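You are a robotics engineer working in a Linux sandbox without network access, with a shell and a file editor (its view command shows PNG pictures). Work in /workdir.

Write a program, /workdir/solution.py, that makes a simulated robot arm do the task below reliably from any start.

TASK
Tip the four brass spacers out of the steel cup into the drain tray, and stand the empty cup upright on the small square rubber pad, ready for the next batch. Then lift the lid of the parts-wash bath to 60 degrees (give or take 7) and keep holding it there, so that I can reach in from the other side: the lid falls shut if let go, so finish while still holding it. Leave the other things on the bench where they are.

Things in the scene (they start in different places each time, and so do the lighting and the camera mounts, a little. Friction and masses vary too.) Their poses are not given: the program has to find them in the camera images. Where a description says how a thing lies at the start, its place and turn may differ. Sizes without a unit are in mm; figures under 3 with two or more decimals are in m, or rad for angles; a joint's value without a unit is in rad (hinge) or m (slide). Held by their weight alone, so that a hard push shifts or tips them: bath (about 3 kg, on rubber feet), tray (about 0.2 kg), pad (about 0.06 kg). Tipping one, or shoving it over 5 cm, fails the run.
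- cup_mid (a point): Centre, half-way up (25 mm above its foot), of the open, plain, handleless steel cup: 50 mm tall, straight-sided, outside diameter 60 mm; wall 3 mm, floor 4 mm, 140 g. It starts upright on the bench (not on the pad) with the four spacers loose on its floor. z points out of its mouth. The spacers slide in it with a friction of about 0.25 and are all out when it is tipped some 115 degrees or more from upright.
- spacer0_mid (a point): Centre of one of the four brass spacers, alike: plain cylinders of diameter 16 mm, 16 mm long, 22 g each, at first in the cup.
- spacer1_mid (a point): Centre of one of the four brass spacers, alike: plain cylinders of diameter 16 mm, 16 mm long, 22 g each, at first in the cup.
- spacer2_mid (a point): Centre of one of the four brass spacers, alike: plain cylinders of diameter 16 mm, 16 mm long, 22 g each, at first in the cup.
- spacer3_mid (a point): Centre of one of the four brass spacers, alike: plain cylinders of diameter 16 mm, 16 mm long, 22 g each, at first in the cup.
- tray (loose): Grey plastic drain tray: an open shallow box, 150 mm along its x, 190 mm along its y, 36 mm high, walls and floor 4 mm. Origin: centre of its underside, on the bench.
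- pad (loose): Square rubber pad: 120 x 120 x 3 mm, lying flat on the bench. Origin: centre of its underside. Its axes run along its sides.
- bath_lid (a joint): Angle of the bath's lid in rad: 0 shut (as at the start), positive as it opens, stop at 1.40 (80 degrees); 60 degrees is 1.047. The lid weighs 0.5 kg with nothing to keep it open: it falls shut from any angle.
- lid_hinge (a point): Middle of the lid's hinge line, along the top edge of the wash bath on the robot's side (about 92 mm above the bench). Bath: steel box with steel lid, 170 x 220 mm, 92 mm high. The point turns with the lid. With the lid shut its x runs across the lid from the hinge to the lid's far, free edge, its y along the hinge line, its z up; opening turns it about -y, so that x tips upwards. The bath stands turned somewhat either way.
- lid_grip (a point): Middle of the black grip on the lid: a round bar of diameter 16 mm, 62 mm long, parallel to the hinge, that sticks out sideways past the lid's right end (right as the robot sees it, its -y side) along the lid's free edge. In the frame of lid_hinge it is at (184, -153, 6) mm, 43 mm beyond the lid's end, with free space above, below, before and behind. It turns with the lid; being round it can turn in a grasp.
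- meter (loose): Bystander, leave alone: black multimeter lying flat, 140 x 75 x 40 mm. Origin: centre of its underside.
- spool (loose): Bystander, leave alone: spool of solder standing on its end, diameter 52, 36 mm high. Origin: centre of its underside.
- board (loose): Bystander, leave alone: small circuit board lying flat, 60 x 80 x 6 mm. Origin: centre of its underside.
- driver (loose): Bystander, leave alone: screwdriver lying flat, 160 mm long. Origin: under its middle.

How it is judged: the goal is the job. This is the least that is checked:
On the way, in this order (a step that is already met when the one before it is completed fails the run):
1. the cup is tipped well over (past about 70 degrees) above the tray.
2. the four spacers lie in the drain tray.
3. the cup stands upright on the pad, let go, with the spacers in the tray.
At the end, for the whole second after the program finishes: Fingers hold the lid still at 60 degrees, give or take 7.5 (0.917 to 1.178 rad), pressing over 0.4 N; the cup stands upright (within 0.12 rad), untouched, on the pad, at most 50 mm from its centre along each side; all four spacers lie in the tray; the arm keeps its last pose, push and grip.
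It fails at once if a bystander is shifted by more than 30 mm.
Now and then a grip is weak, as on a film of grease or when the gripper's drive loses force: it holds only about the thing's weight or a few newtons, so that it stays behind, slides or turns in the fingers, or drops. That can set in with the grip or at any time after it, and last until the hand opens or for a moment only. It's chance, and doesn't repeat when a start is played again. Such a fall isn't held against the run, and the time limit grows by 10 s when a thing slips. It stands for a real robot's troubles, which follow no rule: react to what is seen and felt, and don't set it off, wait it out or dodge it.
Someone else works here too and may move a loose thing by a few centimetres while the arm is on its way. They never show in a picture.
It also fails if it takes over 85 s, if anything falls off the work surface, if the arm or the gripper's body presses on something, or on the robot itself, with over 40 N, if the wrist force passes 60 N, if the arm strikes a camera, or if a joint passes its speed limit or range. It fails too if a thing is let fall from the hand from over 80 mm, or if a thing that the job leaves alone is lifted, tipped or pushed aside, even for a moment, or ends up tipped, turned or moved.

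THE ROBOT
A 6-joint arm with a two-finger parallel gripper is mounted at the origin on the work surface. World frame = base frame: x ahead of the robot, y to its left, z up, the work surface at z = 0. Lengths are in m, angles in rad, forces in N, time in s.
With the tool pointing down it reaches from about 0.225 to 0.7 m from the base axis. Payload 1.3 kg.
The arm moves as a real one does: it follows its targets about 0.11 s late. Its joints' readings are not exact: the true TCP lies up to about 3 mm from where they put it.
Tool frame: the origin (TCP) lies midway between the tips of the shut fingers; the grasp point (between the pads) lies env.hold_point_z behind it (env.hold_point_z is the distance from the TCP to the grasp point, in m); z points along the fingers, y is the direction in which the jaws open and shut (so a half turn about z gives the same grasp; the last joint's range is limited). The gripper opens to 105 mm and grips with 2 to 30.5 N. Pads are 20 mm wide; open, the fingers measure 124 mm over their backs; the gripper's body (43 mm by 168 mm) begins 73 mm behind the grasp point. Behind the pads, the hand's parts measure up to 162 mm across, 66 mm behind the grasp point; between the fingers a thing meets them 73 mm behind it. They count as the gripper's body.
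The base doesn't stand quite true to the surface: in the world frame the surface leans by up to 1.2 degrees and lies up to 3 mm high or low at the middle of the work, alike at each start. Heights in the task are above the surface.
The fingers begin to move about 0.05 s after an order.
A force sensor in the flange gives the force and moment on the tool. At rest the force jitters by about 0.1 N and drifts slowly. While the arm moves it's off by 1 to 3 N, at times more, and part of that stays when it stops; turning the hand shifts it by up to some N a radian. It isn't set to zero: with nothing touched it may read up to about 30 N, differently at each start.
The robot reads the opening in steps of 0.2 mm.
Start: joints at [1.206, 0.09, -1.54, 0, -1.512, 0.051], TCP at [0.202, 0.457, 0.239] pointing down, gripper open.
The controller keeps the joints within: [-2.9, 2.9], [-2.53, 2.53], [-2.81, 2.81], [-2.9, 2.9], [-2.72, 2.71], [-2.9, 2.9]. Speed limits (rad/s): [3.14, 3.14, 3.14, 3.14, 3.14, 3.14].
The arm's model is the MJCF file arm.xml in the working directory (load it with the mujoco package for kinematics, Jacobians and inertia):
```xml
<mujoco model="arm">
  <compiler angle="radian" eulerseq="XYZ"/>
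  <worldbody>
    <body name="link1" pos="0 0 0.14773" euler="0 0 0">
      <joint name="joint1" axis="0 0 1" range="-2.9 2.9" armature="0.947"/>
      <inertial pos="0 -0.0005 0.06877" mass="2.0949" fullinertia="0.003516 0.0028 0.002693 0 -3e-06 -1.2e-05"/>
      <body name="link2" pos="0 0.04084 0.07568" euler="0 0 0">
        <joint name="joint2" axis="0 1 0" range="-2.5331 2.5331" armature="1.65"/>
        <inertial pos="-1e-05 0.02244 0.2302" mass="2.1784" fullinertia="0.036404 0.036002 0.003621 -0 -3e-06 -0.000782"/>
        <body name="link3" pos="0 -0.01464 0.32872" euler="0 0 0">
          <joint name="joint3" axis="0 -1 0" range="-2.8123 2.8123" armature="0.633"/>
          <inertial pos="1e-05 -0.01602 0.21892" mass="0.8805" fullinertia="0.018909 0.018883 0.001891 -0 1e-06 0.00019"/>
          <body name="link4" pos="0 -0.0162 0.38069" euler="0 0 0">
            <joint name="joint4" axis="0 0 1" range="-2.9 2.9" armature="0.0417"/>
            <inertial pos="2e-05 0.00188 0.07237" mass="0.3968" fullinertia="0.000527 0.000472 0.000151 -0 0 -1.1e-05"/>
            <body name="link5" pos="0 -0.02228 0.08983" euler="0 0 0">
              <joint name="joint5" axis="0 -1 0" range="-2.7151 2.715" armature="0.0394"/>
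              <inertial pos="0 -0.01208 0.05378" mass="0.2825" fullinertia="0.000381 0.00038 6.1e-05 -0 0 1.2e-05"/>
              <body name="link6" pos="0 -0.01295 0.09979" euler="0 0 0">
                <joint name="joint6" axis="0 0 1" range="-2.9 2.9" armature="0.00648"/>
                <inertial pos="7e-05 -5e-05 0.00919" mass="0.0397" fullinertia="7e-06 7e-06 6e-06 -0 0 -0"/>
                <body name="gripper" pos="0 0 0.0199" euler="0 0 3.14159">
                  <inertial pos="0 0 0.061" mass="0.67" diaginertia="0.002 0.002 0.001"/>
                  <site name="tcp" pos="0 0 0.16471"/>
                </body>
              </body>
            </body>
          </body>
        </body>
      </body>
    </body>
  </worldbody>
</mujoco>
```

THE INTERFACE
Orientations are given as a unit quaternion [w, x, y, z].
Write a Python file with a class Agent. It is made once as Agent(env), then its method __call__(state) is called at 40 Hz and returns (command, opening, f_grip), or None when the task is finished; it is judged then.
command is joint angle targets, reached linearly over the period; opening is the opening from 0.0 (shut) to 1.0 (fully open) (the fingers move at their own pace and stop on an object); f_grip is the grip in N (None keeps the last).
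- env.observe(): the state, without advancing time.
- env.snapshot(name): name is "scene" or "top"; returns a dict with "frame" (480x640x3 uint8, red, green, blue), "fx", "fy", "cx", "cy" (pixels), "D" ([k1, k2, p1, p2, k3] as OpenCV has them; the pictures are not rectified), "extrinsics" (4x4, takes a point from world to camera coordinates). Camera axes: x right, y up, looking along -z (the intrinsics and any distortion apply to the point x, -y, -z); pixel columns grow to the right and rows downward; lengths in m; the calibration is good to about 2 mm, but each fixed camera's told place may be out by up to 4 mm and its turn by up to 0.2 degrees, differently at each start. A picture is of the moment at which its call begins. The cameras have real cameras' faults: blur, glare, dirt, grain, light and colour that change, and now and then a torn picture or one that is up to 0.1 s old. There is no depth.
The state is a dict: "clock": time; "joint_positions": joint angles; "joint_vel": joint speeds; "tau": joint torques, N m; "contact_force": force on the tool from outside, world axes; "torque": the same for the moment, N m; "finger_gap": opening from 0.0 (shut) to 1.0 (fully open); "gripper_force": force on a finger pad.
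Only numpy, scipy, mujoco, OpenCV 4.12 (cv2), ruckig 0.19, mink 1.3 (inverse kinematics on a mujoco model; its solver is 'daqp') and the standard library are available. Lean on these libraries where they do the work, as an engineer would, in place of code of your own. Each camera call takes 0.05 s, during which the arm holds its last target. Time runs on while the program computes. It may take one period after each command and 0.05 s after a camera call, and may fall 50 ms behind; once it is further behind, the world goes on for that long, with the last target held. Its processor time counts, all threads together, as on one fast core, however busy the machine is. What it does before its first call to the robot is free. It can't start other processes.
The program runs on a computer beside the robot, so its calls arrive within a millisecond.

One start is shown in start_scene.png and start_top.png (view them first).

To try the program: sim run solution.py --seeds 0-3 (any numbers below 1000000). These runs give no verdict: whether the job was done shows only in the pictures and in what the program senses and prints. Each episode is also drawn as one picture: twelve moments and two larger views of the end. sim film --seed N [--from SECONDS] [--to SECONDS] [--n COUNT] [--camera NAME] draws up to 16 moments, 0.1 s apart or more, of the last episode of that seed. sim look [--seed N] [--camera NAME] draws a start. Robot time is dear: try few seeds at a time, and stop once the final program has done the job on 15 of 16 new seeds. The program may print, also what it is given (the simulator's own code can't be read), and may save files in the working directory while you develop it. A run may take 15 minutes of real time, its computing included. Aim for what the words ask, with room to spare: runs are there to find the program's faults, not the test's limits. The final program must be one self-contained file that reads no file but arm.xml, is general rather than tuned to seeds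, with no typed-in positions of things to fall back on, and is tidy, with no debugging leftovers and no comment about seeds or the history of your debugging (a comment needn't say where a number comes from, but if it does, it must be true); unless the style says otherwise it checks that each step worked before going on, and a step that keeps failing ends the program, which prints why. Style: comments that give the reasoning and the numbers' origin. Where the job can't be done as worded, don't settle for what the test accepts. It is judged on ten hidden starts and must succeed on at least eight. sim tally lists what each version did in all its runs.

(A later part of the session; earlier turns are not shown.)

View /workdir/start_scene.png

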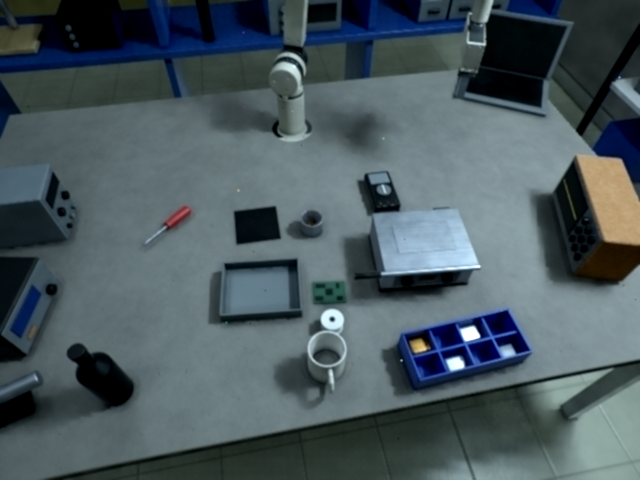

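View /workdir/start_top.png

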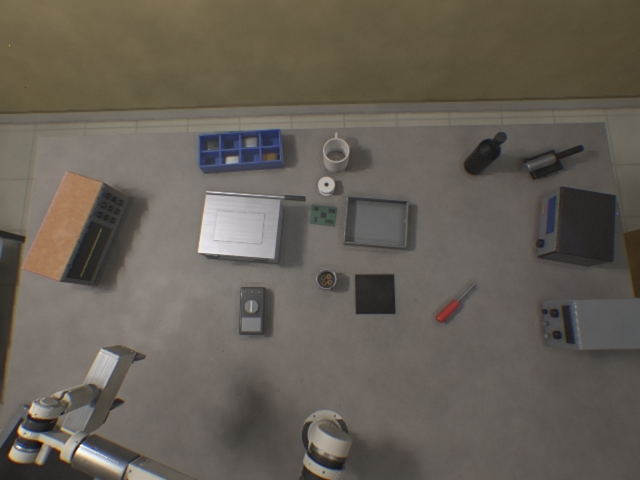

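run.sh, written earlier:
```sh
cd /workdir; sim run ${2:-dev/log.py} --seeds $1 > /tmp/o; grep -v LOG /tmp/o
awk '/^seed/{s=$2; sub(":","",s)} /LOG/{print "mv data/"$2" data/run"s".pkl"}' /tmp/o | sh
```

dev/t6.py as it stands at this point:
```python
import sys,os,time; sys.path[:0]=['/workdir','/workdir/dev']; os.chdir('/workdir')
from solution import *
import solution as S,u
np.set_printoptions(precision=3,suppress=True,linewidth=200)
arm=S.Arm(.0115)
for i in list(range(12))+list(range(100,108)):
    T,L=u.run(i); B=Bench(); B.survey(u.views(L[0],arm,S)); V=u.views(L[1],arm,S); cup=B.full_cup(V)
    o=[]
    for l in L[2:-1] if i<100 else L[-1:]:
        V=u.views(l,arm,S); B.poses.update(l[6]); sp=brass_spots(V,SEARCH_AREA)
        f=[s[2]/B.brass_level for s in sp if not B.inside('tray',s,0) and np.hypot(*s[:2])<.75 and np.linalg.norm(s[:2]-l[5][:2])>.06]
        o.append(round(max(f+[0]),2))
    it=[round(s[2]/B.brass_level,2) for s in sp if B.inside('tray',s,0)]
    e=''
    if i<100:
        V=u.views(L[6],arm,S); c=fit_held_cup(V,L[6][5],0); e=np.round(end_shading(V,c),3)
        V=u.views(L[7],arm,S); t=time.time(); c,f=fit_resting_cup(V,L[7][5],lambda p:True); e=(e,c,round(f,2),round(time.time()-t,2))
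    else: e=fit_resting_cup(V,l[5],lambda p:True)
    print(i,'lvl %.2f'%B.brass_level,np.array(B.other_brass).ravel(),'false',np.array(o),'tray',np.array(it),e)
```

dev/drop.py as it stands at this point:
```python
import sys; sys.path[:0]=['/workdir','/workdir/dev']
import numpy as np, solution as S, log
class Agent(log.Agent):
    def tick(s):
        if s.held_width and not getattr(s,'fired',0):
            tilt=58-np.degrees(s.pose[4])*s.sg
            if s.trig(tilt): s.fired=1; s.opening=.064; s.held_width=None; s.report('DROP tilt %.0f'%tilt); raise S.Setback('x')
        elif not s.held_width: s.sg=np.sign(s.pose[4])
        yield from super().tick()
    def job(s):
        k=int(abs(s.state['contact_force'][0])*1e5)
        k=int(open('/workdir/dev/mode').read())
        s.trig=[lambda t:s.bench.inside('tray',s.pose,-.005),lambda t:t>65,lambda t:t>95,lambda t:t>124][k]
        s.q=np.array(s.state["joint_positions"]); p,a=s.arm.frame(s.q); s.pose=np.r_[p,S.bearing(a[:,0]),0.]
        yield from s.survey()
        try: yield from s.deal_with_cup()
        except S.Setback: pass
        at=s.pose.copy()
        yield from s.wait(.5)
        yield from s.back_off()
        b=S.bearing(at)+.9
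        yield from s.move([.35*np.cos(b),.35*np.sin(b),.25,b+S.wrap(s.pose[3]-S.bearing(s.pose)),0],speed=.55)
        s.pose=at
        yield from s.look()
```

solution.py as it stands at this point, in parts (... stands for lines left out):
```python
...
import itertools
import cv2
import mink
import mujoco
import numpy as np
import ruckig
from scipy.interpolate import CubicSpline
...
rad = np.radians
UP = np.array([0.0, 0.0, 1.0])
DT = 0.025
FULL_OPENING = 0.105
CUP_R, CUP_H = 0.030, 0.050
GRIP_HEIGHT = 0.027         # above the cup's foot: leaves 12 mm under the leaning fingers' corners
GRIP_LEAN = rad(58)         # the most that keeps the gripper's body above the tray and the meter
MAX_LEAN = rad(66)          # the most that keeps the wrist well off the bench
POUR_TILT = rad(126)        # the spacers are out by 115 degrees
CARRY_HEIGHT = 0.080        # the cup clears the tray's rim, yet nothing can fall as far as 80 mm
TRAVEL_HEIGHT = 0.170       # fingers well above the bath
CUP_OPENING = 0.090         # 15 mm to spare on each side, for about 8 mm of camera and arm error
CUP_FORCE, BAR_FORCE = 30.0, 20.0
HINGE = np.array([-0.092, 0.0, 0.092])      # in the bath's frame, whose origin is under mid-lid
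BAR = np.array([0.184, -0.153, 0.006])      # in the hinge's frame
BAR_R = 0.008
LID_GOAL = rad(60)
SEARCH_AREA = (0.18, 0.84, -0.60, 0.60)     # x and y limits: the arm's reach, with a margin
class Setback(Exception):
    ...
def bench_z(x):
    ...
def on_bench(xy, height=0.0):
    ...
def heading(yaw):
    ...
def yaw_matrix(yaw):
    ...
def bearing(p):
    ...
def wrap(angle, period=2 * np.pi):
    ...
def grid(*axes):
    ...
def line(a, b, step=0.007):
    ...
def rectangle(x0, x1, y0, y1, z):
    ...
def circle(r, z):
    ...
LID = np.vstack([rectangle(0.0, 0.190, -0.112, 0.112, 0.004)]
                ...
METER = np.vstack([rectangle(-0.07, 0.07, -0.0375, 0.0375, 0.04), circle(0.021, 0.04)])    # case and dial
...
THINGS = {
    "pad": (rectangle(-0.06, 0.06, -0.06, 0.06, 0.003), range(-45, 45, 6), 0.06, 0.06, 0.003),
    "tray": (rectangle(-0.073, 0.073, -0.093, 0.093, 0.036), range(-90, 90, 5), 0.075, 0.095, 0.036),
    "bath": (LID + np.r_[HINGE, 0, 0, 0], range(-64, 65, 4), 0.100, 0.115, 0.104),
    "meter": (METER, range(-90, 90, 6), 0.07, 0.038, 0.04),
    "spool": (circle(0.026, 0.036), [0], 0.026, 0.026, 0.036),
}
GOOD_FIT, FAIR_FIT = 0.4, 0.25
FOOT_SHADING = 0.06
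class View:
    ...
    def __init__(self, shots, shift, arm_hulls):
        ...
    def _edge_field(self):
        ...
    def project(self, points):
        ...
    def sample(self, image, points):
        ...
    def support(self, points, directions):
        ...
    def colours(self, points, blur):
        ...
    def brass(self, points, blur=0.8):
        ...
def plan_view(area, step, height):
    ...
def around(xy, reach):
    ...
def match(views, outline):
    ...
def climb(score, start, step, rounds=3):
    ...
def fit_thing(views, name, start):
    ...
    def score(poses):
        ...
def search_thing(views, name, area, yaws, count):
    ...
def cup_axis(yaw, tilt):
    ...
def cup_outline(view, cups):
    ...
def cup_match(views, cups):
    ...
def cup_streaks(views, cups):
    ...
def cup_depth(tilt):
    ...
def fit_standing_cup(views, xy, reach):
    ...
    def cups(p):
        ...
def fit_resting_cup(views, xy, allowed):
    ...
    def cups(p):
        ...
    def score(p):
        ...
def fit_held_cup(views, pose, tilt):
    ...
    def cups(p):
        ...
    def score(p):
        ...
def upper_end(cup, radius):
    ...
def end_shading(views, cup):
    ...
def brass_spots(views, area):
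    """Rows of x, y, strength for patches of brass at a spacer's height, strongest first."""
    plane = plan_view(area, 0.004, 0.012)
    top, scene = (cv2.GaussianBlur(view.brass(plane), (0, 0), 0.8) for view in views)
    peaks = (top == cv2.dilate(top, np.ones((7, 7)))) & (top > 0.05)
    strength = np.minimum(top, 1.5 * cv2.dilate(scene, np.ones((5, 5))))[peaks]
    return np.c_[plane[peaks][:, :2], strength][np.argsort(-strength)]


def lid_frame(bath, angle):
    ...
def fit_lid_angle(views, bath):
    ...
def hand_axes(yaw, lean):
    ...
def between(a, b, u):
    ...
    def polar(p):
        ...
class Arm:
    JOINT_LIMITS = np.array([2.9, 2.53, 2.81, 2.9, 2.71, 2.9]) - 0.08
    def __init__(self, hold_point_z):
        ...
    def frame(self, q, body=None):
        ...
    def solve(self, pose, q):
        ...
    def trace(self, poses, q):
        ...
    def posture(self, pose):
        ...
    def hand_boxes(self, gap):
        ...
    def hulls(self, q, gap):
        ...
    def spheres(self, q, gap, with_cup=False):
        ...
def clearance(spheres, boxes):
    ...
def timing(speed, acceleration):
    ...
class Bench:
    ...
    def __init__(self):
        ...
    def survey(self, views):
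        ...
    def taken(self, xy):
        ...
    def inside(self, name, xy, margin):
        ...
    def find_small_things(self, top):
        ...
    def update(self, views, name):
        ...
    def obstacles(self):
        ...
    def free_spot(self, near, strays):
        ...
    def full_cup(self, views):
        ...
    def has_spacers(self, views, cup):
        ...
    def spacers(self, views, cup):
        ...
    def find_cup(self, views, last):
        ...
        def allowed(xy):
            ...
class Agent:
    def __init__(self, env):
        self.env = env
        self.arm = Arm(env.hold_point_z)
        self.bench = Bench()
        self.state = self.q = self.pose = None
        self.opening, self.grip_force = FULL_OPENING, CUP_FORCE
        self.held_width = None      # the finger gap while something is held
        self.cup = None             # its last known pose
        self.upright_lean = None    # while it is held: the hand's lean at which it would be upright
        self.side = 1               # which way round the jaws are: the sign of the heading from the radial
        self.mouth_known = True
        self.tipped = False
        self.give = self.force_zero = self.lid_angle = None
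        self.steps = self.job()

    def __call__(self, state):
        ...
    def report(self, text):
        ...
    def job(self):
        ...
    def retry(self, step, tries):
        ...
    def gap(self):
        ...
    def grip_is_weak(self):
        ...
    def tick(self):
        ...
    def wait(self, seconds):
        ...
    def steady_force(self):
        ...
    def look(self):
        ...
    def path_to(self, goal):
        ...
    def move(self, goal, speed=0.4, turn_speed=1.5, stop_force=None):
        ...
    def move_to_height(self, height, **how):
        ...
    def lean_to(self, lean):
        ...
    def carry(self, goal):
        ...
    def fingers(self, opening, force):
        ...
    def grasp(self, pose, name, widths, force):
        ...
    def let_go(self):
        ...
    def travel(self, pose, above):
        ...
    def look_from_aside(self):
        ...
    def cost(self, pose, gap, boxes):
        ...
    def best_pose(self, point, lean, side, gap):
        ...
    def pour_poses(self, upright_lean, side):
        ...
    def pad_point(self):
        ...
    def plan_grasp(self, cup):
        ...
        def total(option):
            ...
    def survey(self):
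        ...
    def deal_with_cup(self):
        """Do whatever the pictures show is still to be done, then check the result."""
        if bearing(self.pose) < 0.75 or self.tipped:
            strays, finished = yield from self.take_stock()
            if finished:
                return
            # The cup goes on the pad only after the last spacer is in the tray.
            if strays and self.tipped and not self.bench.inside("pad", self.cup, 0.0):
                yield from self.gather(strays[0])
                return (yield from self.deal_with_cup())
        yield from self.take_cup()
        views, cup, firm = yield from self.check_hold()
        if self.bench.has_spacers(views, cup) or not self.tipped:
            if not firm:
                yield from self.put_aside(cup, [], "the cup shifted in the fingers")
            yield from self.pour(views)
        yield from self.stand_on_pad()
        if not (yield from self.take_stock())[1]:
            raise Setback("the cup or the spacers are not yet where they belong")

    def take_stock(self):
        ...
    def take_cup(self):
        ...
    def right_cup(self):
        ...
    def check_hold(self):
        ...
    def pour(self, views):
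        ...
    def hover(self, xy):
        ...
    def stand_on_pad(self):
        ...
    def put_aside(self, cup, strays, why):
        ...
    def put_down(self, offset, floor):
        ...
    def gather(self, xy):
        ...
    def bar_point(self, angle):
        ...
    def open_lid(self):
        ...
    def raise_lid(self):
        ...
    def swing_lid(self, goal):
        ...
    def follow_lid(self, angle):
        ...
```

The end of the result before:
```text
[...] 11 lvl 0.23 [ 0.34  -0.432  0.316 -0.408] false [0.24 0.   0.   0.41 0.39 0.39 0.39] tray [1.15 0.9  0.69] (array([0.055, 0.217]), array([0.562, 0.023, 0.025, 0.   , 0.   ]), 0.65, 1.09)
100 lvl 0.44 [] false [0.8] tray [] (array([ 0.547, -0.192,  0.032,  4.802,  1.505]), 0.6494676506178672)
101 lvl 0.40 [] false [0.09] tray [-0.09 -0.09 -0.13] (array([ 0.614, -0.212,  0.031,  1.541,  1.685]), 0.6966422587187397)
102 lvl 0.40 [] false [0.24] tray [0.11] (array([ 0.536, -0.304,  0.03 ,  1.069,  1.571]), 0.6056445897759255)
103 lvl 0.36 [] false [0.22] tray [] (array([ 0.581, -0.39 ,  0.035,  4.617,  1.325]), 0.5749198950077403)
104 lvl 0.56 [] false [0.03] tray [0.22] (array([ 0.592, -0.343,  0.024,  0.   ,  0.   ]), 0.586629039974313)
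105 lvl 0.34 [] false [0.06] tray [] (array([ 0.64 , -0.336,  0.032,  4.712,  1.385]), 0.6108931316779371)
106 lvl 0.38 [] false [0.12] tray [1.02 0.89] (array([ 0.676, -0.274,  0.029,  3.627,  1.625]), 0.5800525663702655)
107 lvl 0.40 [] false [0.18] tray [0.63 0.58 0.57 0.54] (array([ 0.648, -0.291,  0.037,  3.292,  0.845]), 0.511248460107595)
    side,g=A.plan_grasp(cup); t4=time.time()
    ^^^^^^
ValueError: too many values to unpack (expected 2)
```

```bash
cd /workdir; python - <<'E'
s=open('solution.py').read()
s=s.replace('''    peaks = (top == cv2.dilate(top, np.ones((7, 7)))) & (top > 0.05)
''','''    r, g, b = views[0].colours(plane, 1.0)
    beside_red = cv2.dilate(r - 2 * g + b, np.ones((7, 7))) > 0.25     # red things have orange fringes
    peaks = (top == cv2.dilate(top, np.ones((7, 7)))) & (top > 0.05) & ~beside_red
''')
a=s.index("        if bearing(self.pose) < 0.75 or self.tipped:"); b=s.index("        yield from self.take_cup()\n        views")
s=s[:a]+'''        if self.begun:
            strays, finished = yield from self.take_stock()
            # The cup goes on the pad only after the last spacer is in the tray.
            for _ in range(4):
                if strays and self.tipped and not self.bench.inside("pad", self.cup, 0.0):
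                    yield from self.gather(strays[0])
                    strays, finished = yield from self.take_stock()
            if finished:
                return
        self.begun = True
'''+s[b:]
s=s.replace("        self.tipped = False\n","        self.begun = self.tipped = False\n")
open('solution.py','w').write(s)
E
python dev/t6.py | cut -c1-110 | sed -n '2p;10p;12,13p'
cat > dev/fault.py <<'E'
import sys; sys.path[:0]=['/workdir','/workdir/dev']
import numpy as np, solution as S, log
MODE=open('/workdir/dev/mode').read().strip()
class Agent(log.Agent):
    fired=None; over=False
    def __call__(s,st):
        kind,when=MODE.split('@')[:2]
        if s.fired is not None and not s.over and kind=='weak' and st['gripper_force']>0: st=dict(st,gripper_force=s.grip_force)
        r=super().__call__(st)
        if r is None: return r
        q,o,f=r
        if s.fired is None and s.held_width:
            cup=s.upright_lean is not None; tilt=abs(np.degrees(s.cup[4])) if cup else 0
            go={'lift':lambda:cup,'carry':lambda:cup and s.bench.inside('tray',s.pose,-.05),'wall':lambda:cup and s.bench.inside('tray',s.pose,-.005),
                'back':lambda:cup and s.tipped and not s.bench.inside('tray',s.pose,-.045),'lid':lambda:not cup and (s.lid_angle or 0)>.5,
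                'ret':lambda:cup and s.tipped and tilt<45}.get(when,lambda:cup and tilt>float(when))()
            if go: s.fired=st['clock']; s.report('FAULT '+MODE)
        if s.fired is not None and not s.over:
            if o>0: s.over=True
            elif kind=='weak': f=2.
            elif kind=='drop':
                if st['clock']-s.fired<(.9 if when=='lift' else .3): o=((s.held_width or .06)+.003)/.105
                else: s.over=True
        return q,o,f
if 'wrong' in MODE:
    old=S.Bench.find_cup
    def fc(b,v,last):
        c=old(b,v,last)
        if c[4]!=0 and not hasattr(b,'once'): b.once=1; c[3:]=c[3]+np.pi,np.pi-c[4]
        return c
    S.Bench.find_cup=fc
E
cat > dev/f.sh <<'E'
cd /workdir; echo $1 > dev/mode; sh dev/run.sh $2 dev/fault.py | grep -v -e drawn -e printed -e '^. run'| cut -c1-220
E
sh dev/f.sh drop@96 105; sh dev/f.sh weak@20 110; sh dev/f.sh drop@124@wrong 106; sh dev/f.sh drop@wall 100
```

```text
1 lvl 0.31 [] false [0.01 0.   0.   0.   0.   0.   0.  ] tray [1.   0.99 0.87] (array([0.115, 0.349]), array([
9 lvl 0.34 [ 0.52 -0.28] false [0.23 0.26 0.23 0.07 0.12 0.18 0.26] tray [0.83 0.8  0.76 0.61] (array([0.104, 
11 lvl 0.23 [] false [0.24 0.   0.   0.23 0.   0.26 0.17] tray [1.15 0.9  0.69] (array([0.055, 0.217]), array(
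100 lvl 0.44 [] false [0.8] tray [] (array([ 0.547, -0.192,  0.032,  4.802,  1.505]), 0.6494676506178672)
seed 105: stopped at 50.05 s: the program stopped with an error, or used up its computing time (50.05 s, 1.35 s of it while the program computed)
  peaks (forces smoothed over 0.04 s; joint_speed as a share of its limit): {'wrist_N': 5.2, 'joint_speed': 0.63}; upsets: ['tray was moved 29 mm at 4.0 s']
    Traceback (most recent call last):
      File "/workdir/dev/fault.py", line 9, in __call__
        r=super().__call__(st)
      File "/workdir/dev/log.py", line 18, in __call__
        r=super().__call__(st)
      File "/workdir/solution.py", line 649, in __call__
        if next(self.steps, "finished") == "finished":
           ~~~~^^^^^^^^^^^^^^^^^^^^^^^^
      File "/workdir/solution.py", line 663, in job
        yield from self.retry(self.deal_with_cup, 6)
      File "/workdir/solution.py", line 673, in retry
        return (yield from step())
                ^^^^^^^^^^^^^^^^^
      File "/workdir/solution.py", line 906, in deal_with_cup
        if not (yield from self.take_stock())[1]:
                ^^^^^^^^^^^^^^^^^^^^^^^^^^^^
      File "/workdir/solution.py", line 911, in take_stock
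        views = yield from self.look_from_aside()
                ^^^^^^^^^^^^^^^^^^^^^^^^^^^^^^^^^
      File "/workdir/solution.py", line 802, in look_from_aside
        views = yield from self.look()
                ^^^^^^^^^^^^^^^^^^^^^^
      File "/workdir/dev/log.py", line 13, in look
        pickle.dump(('look',s.state['clock'],s.env.shots[-6:],s.q,s.gap,s.pose.copy(),dict(s.bench.poses),s.bench.shifts.copy()),s.f); s.f.flush()
        ~~~~~~~~~~~^^^^^^^^^^^^^^^^^^^^^^^^^^^^^^^^^^^^^^^^^^^^^^^^^^^^^^^^^^^^^^^^^^^^^^^^^^^^^^^^^^^^^^^^^^^^^^^^^^^^^^^^^^^^^^^^^^
    OSError: [Errno 27] File too large
      7.4 s  HOLD [-0.002 -0.003 -0.008] [0.    4.297] shade [0.15174177289009094, 0.2757999002933502]
     10.6 s  HOLD [-0.002 -0.001 -0.004] [0.    3.438] shade [0.14179345965385437, 0.18837477266788483]
     13.3 s  FAULT drop@96
     13.8 s  lost the grip; trying again
     23.2 s  a pose is out of reach; trying again
     33.6 s  HOLD [-0.003  0.003 -0.002] [0.    3.438] shade [0.11084572970867157, 0.11526424437761307]
     34.8 s  HOLD [-0.     0.002 -0.003] [0.    0.859] shade [0.12820562720298767, 0.19461484253406525]
     41.7 s  HOLD [-0.005  0.003 -0.003] [0.    8.594] shade [0.09975563734769821, 0.19808734953403473]
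     45.0 s  HOLD [-0.002  0.    -0.001] [0.    3.438] shade [0.1393386572599411, 0.1722620725631714]
seed 110: stopped at 39.73 s: the program stopped with an error, or used up its computing time (39.73 s, 0.75 s of it while the program computed)
  peaks (forces smoothed over 0.04 s; joint_speed as a share of its limit): {'wrist_N': 3.99, 'joint_speed': 0.52}
    Traceback (most recent call last):
      File "/workdir/dev/fault.py", line 9, in __call__
        r=super().__call__(st)
      File "/workdir/dev/log.py", line 18, in __call__
        r=super().__call__(st)
      File "/workdir/solution.py", line 649, in __call__
        if next(self.steps, "finished") == "finished":
           ~~~~^^^^^^^^^^^^^^^^^^^^^^^^
      File "/workdir/solution.py", line 665, in job
        yield from self.retry(self.open_lid, 4)
      File "/workdir/solution.py", line 673, in retry
        return (yield from step())
                ^^^^^^^^^^^^^^^^^
      File "/workdir/solution.py", line 1052, in open_lid
        self.bench.update((yield from self.look_from_aside()), "bath")
                           ^^^^^^^^^^^^^^^^^^^^^^^^^^^^^^^^^
      File "/workdir/solution.py", line 802, in look_from_aside
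        views = yield from self.look()
                ^^^^^^^^^^^^^^^^^^^^^^
      File "/workdir/dev/log.py", line 13, in look
        pickle.dump(('look',s.state['clock'],s.env.shots[-6:],s.q,s.gap,s.pose.copy(),dict(s.bench.poses),s.bench.shifts.copy()),s.f); s.f.flush()
        ~~~~~~~~~~~^^^^^^^^^^^^^^^^^^^^^^^^^^^^^^^^^^^^^^^^^^^^^^^^^^^^^^^^^^^^^^^^^^^^^^^^^^^^^^^^^^^^^^^^^^^^^^^^^^^^^^^^^^^^^^^^^^
    OSError: [Errno 27] File too large
      7.9 s  HOLD [-0.001 -0.001 -0.006] [ 0.    -1.719] shade [0.28124162554740906, 0.1192018911242485]
     11.2 s  HOLD [-0.001 -0.001 -0.002] [ 0.    -2.578] shade [0.30597984790802, 0.12433534115552902]
     11.8 s  FAULT weak@20
     12.1 s  lost the grip; trying again
     22.7 s  HOLD [0.    0.    0.001] [ 0.    -1.719] shade [0.2961752116680145, 0.20694035291671753]
     23.8 s  HOLD [ 0.    -0.     0.001] [ 0.    -3.438] shade [0.22906222939491272, 0.13345731794834137]
     30.3 s  HOLD [ 0.    -0.001  0.005] [ 0.    -1.719] shade [0.2618107199668884, 0.15629172325134277]
     33.4 s  HOLD [-0.    -0.004  0.001] [ 0.    -8.594] shade [0.2724353075027466, 0.09935591369867325]
     39.0 s  the spacers are in the tray and the empty cup stands on the pad
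seed 106: ran (48.71 s, 0.91 s of it while the program computed)
  peaks (forces smoothed over 0.04 s; joint_speed as a share of its limit): {'wrist_N': 10.57, 'joint_speed': 0.62}
      7.3 s  HOLD [-0.003 -0.003  0.001] [0.    1.719] shade [0.17456722259521484, 0.19958968460559845]
     10.4 s  HOLD [ 0.    -0.003  0.004] [0. 0.] shade [0.14610499143600464, 0.31575772166252136]
     14.0 s  FAULT drop@124@wrong
     14.5 s  lost the grip; trying again
     29.2 s  HOLD [-0.006  0.003  0.001] [ 0.    -7.735] shade [0.11729807406663895, 0.29252198338508606]
     32.8 s  HOLD [ 0.    -0.001  0.005] [ 0.    10.313] shade [0.06698046624660492, 0.1775638461112976]
     37.4 s  the spacers are in the tray and the empty cup stands on the pad
     47.0 s  the lid is seen at 58.5 degrees 0.4879123866558075 [ 0.005  0.002 -0.007]
     47.4 s  done: holding the lid open
seed 100: stopped at 49.60 s: the program stopped with an error, or used up its computing time (49.6 s, 1.4 s of it while the program computed)
  peaks (forces smoothed over 0.04 s; joint_speed as a share of its limit): {'wrist_N': 3.47, 'joint_speed': 0.52}
    Traceback (most recent call last):
      File "/workdir/dev/fault.py", line 9, in __call__
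        r=super().__call__(st)
      File "/workdir/dev/log.py", line 18, in __call__
        r=super().__call__(st)
      File "/workdir/solution.py", line 649, in __call__
        if next(self.steps, "finished") == "finished":
           ~~~~^^^^^^^^^^^^^^^^^^^^^^^^
      File "/workdir/solution.py", line 663, in job
        yield from self.retry(self.deal_with_cup, 6)
      File "/workdir/solution.py", line 673, in retry
        return (yield from step())
                ^^^^^^^^^^^^^^^^^
      File "/workdir/solution.py", line 905, in deal_with_cup
        yield from self.stand_on_pad()
      File "/workdir/solution.py", line 1000, in stand_on_pad
        views, cup, _ = yield from self.check_hold()
                        ^^^^^^^^^^^^^^^^^^^^^^^^^^^^
      File "/workdir/solution.py", line 955, in check_hold
        views = yield from self.look()
                ^^^^^^^^^^^^^^^^^^^^^^
      File "/workdir/dev/log.py", line 13, in look
        pickle.dump(('look',s.state['clock'],s.env.shots[-6:],s.q,s.gap,s.pose.copy(),dict(s.bench.poses),s.bench.shifts.copy()),s.f); s.f.flush()
        ~~~~~~~~~~~^^^^^^^^^^^^^^^^^^^^^^^^^^^^^^^^^^^^^^^^^^^^^^^^^^^^^^^^^^^^^^^^^^^^^^^^^^^^^^^^^^^^^^^^^^^^^^^^^^^^^^^^^^^^^^^^^^
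    OSError: [Errno 27] File too large
      7.0 s  HOLD [0.001 0.001 0.002] [0.    3.438] shade [0.1866576373577118, 0.23020972311496735]
      8.5 s  FAULT drop@wall
      8.9 s  lost the grip; trying again
     20.1 s  HOLD [-0.001 -0.004  0.006] [9.    9.859] shade [0.008718268014490604, 0.027318723499774933]
     23.4 s  HOLD [-0.002  0.    -0.002] [-38.141 -41.578] shade [0.10285324603319168, 0.3123660981655121]
     28.4 s  the cup shifted in the fingers; trying again
     36.7 s  HOLD [0.001 0.    0.   ] [0.    3.438] shade [0.06712096929550171, 0.25180408358573914]
     39.7 s  HOLD [-0.     0.001  0.004] [0.    3.438] shade [0.10396897047758102, 0.2906729578971863]
     46.2 s  HOLD [-0.001 -0.003  0.004] [-0.     9.454] shade [0.11642422527074814, 0.32814937829971313]
```

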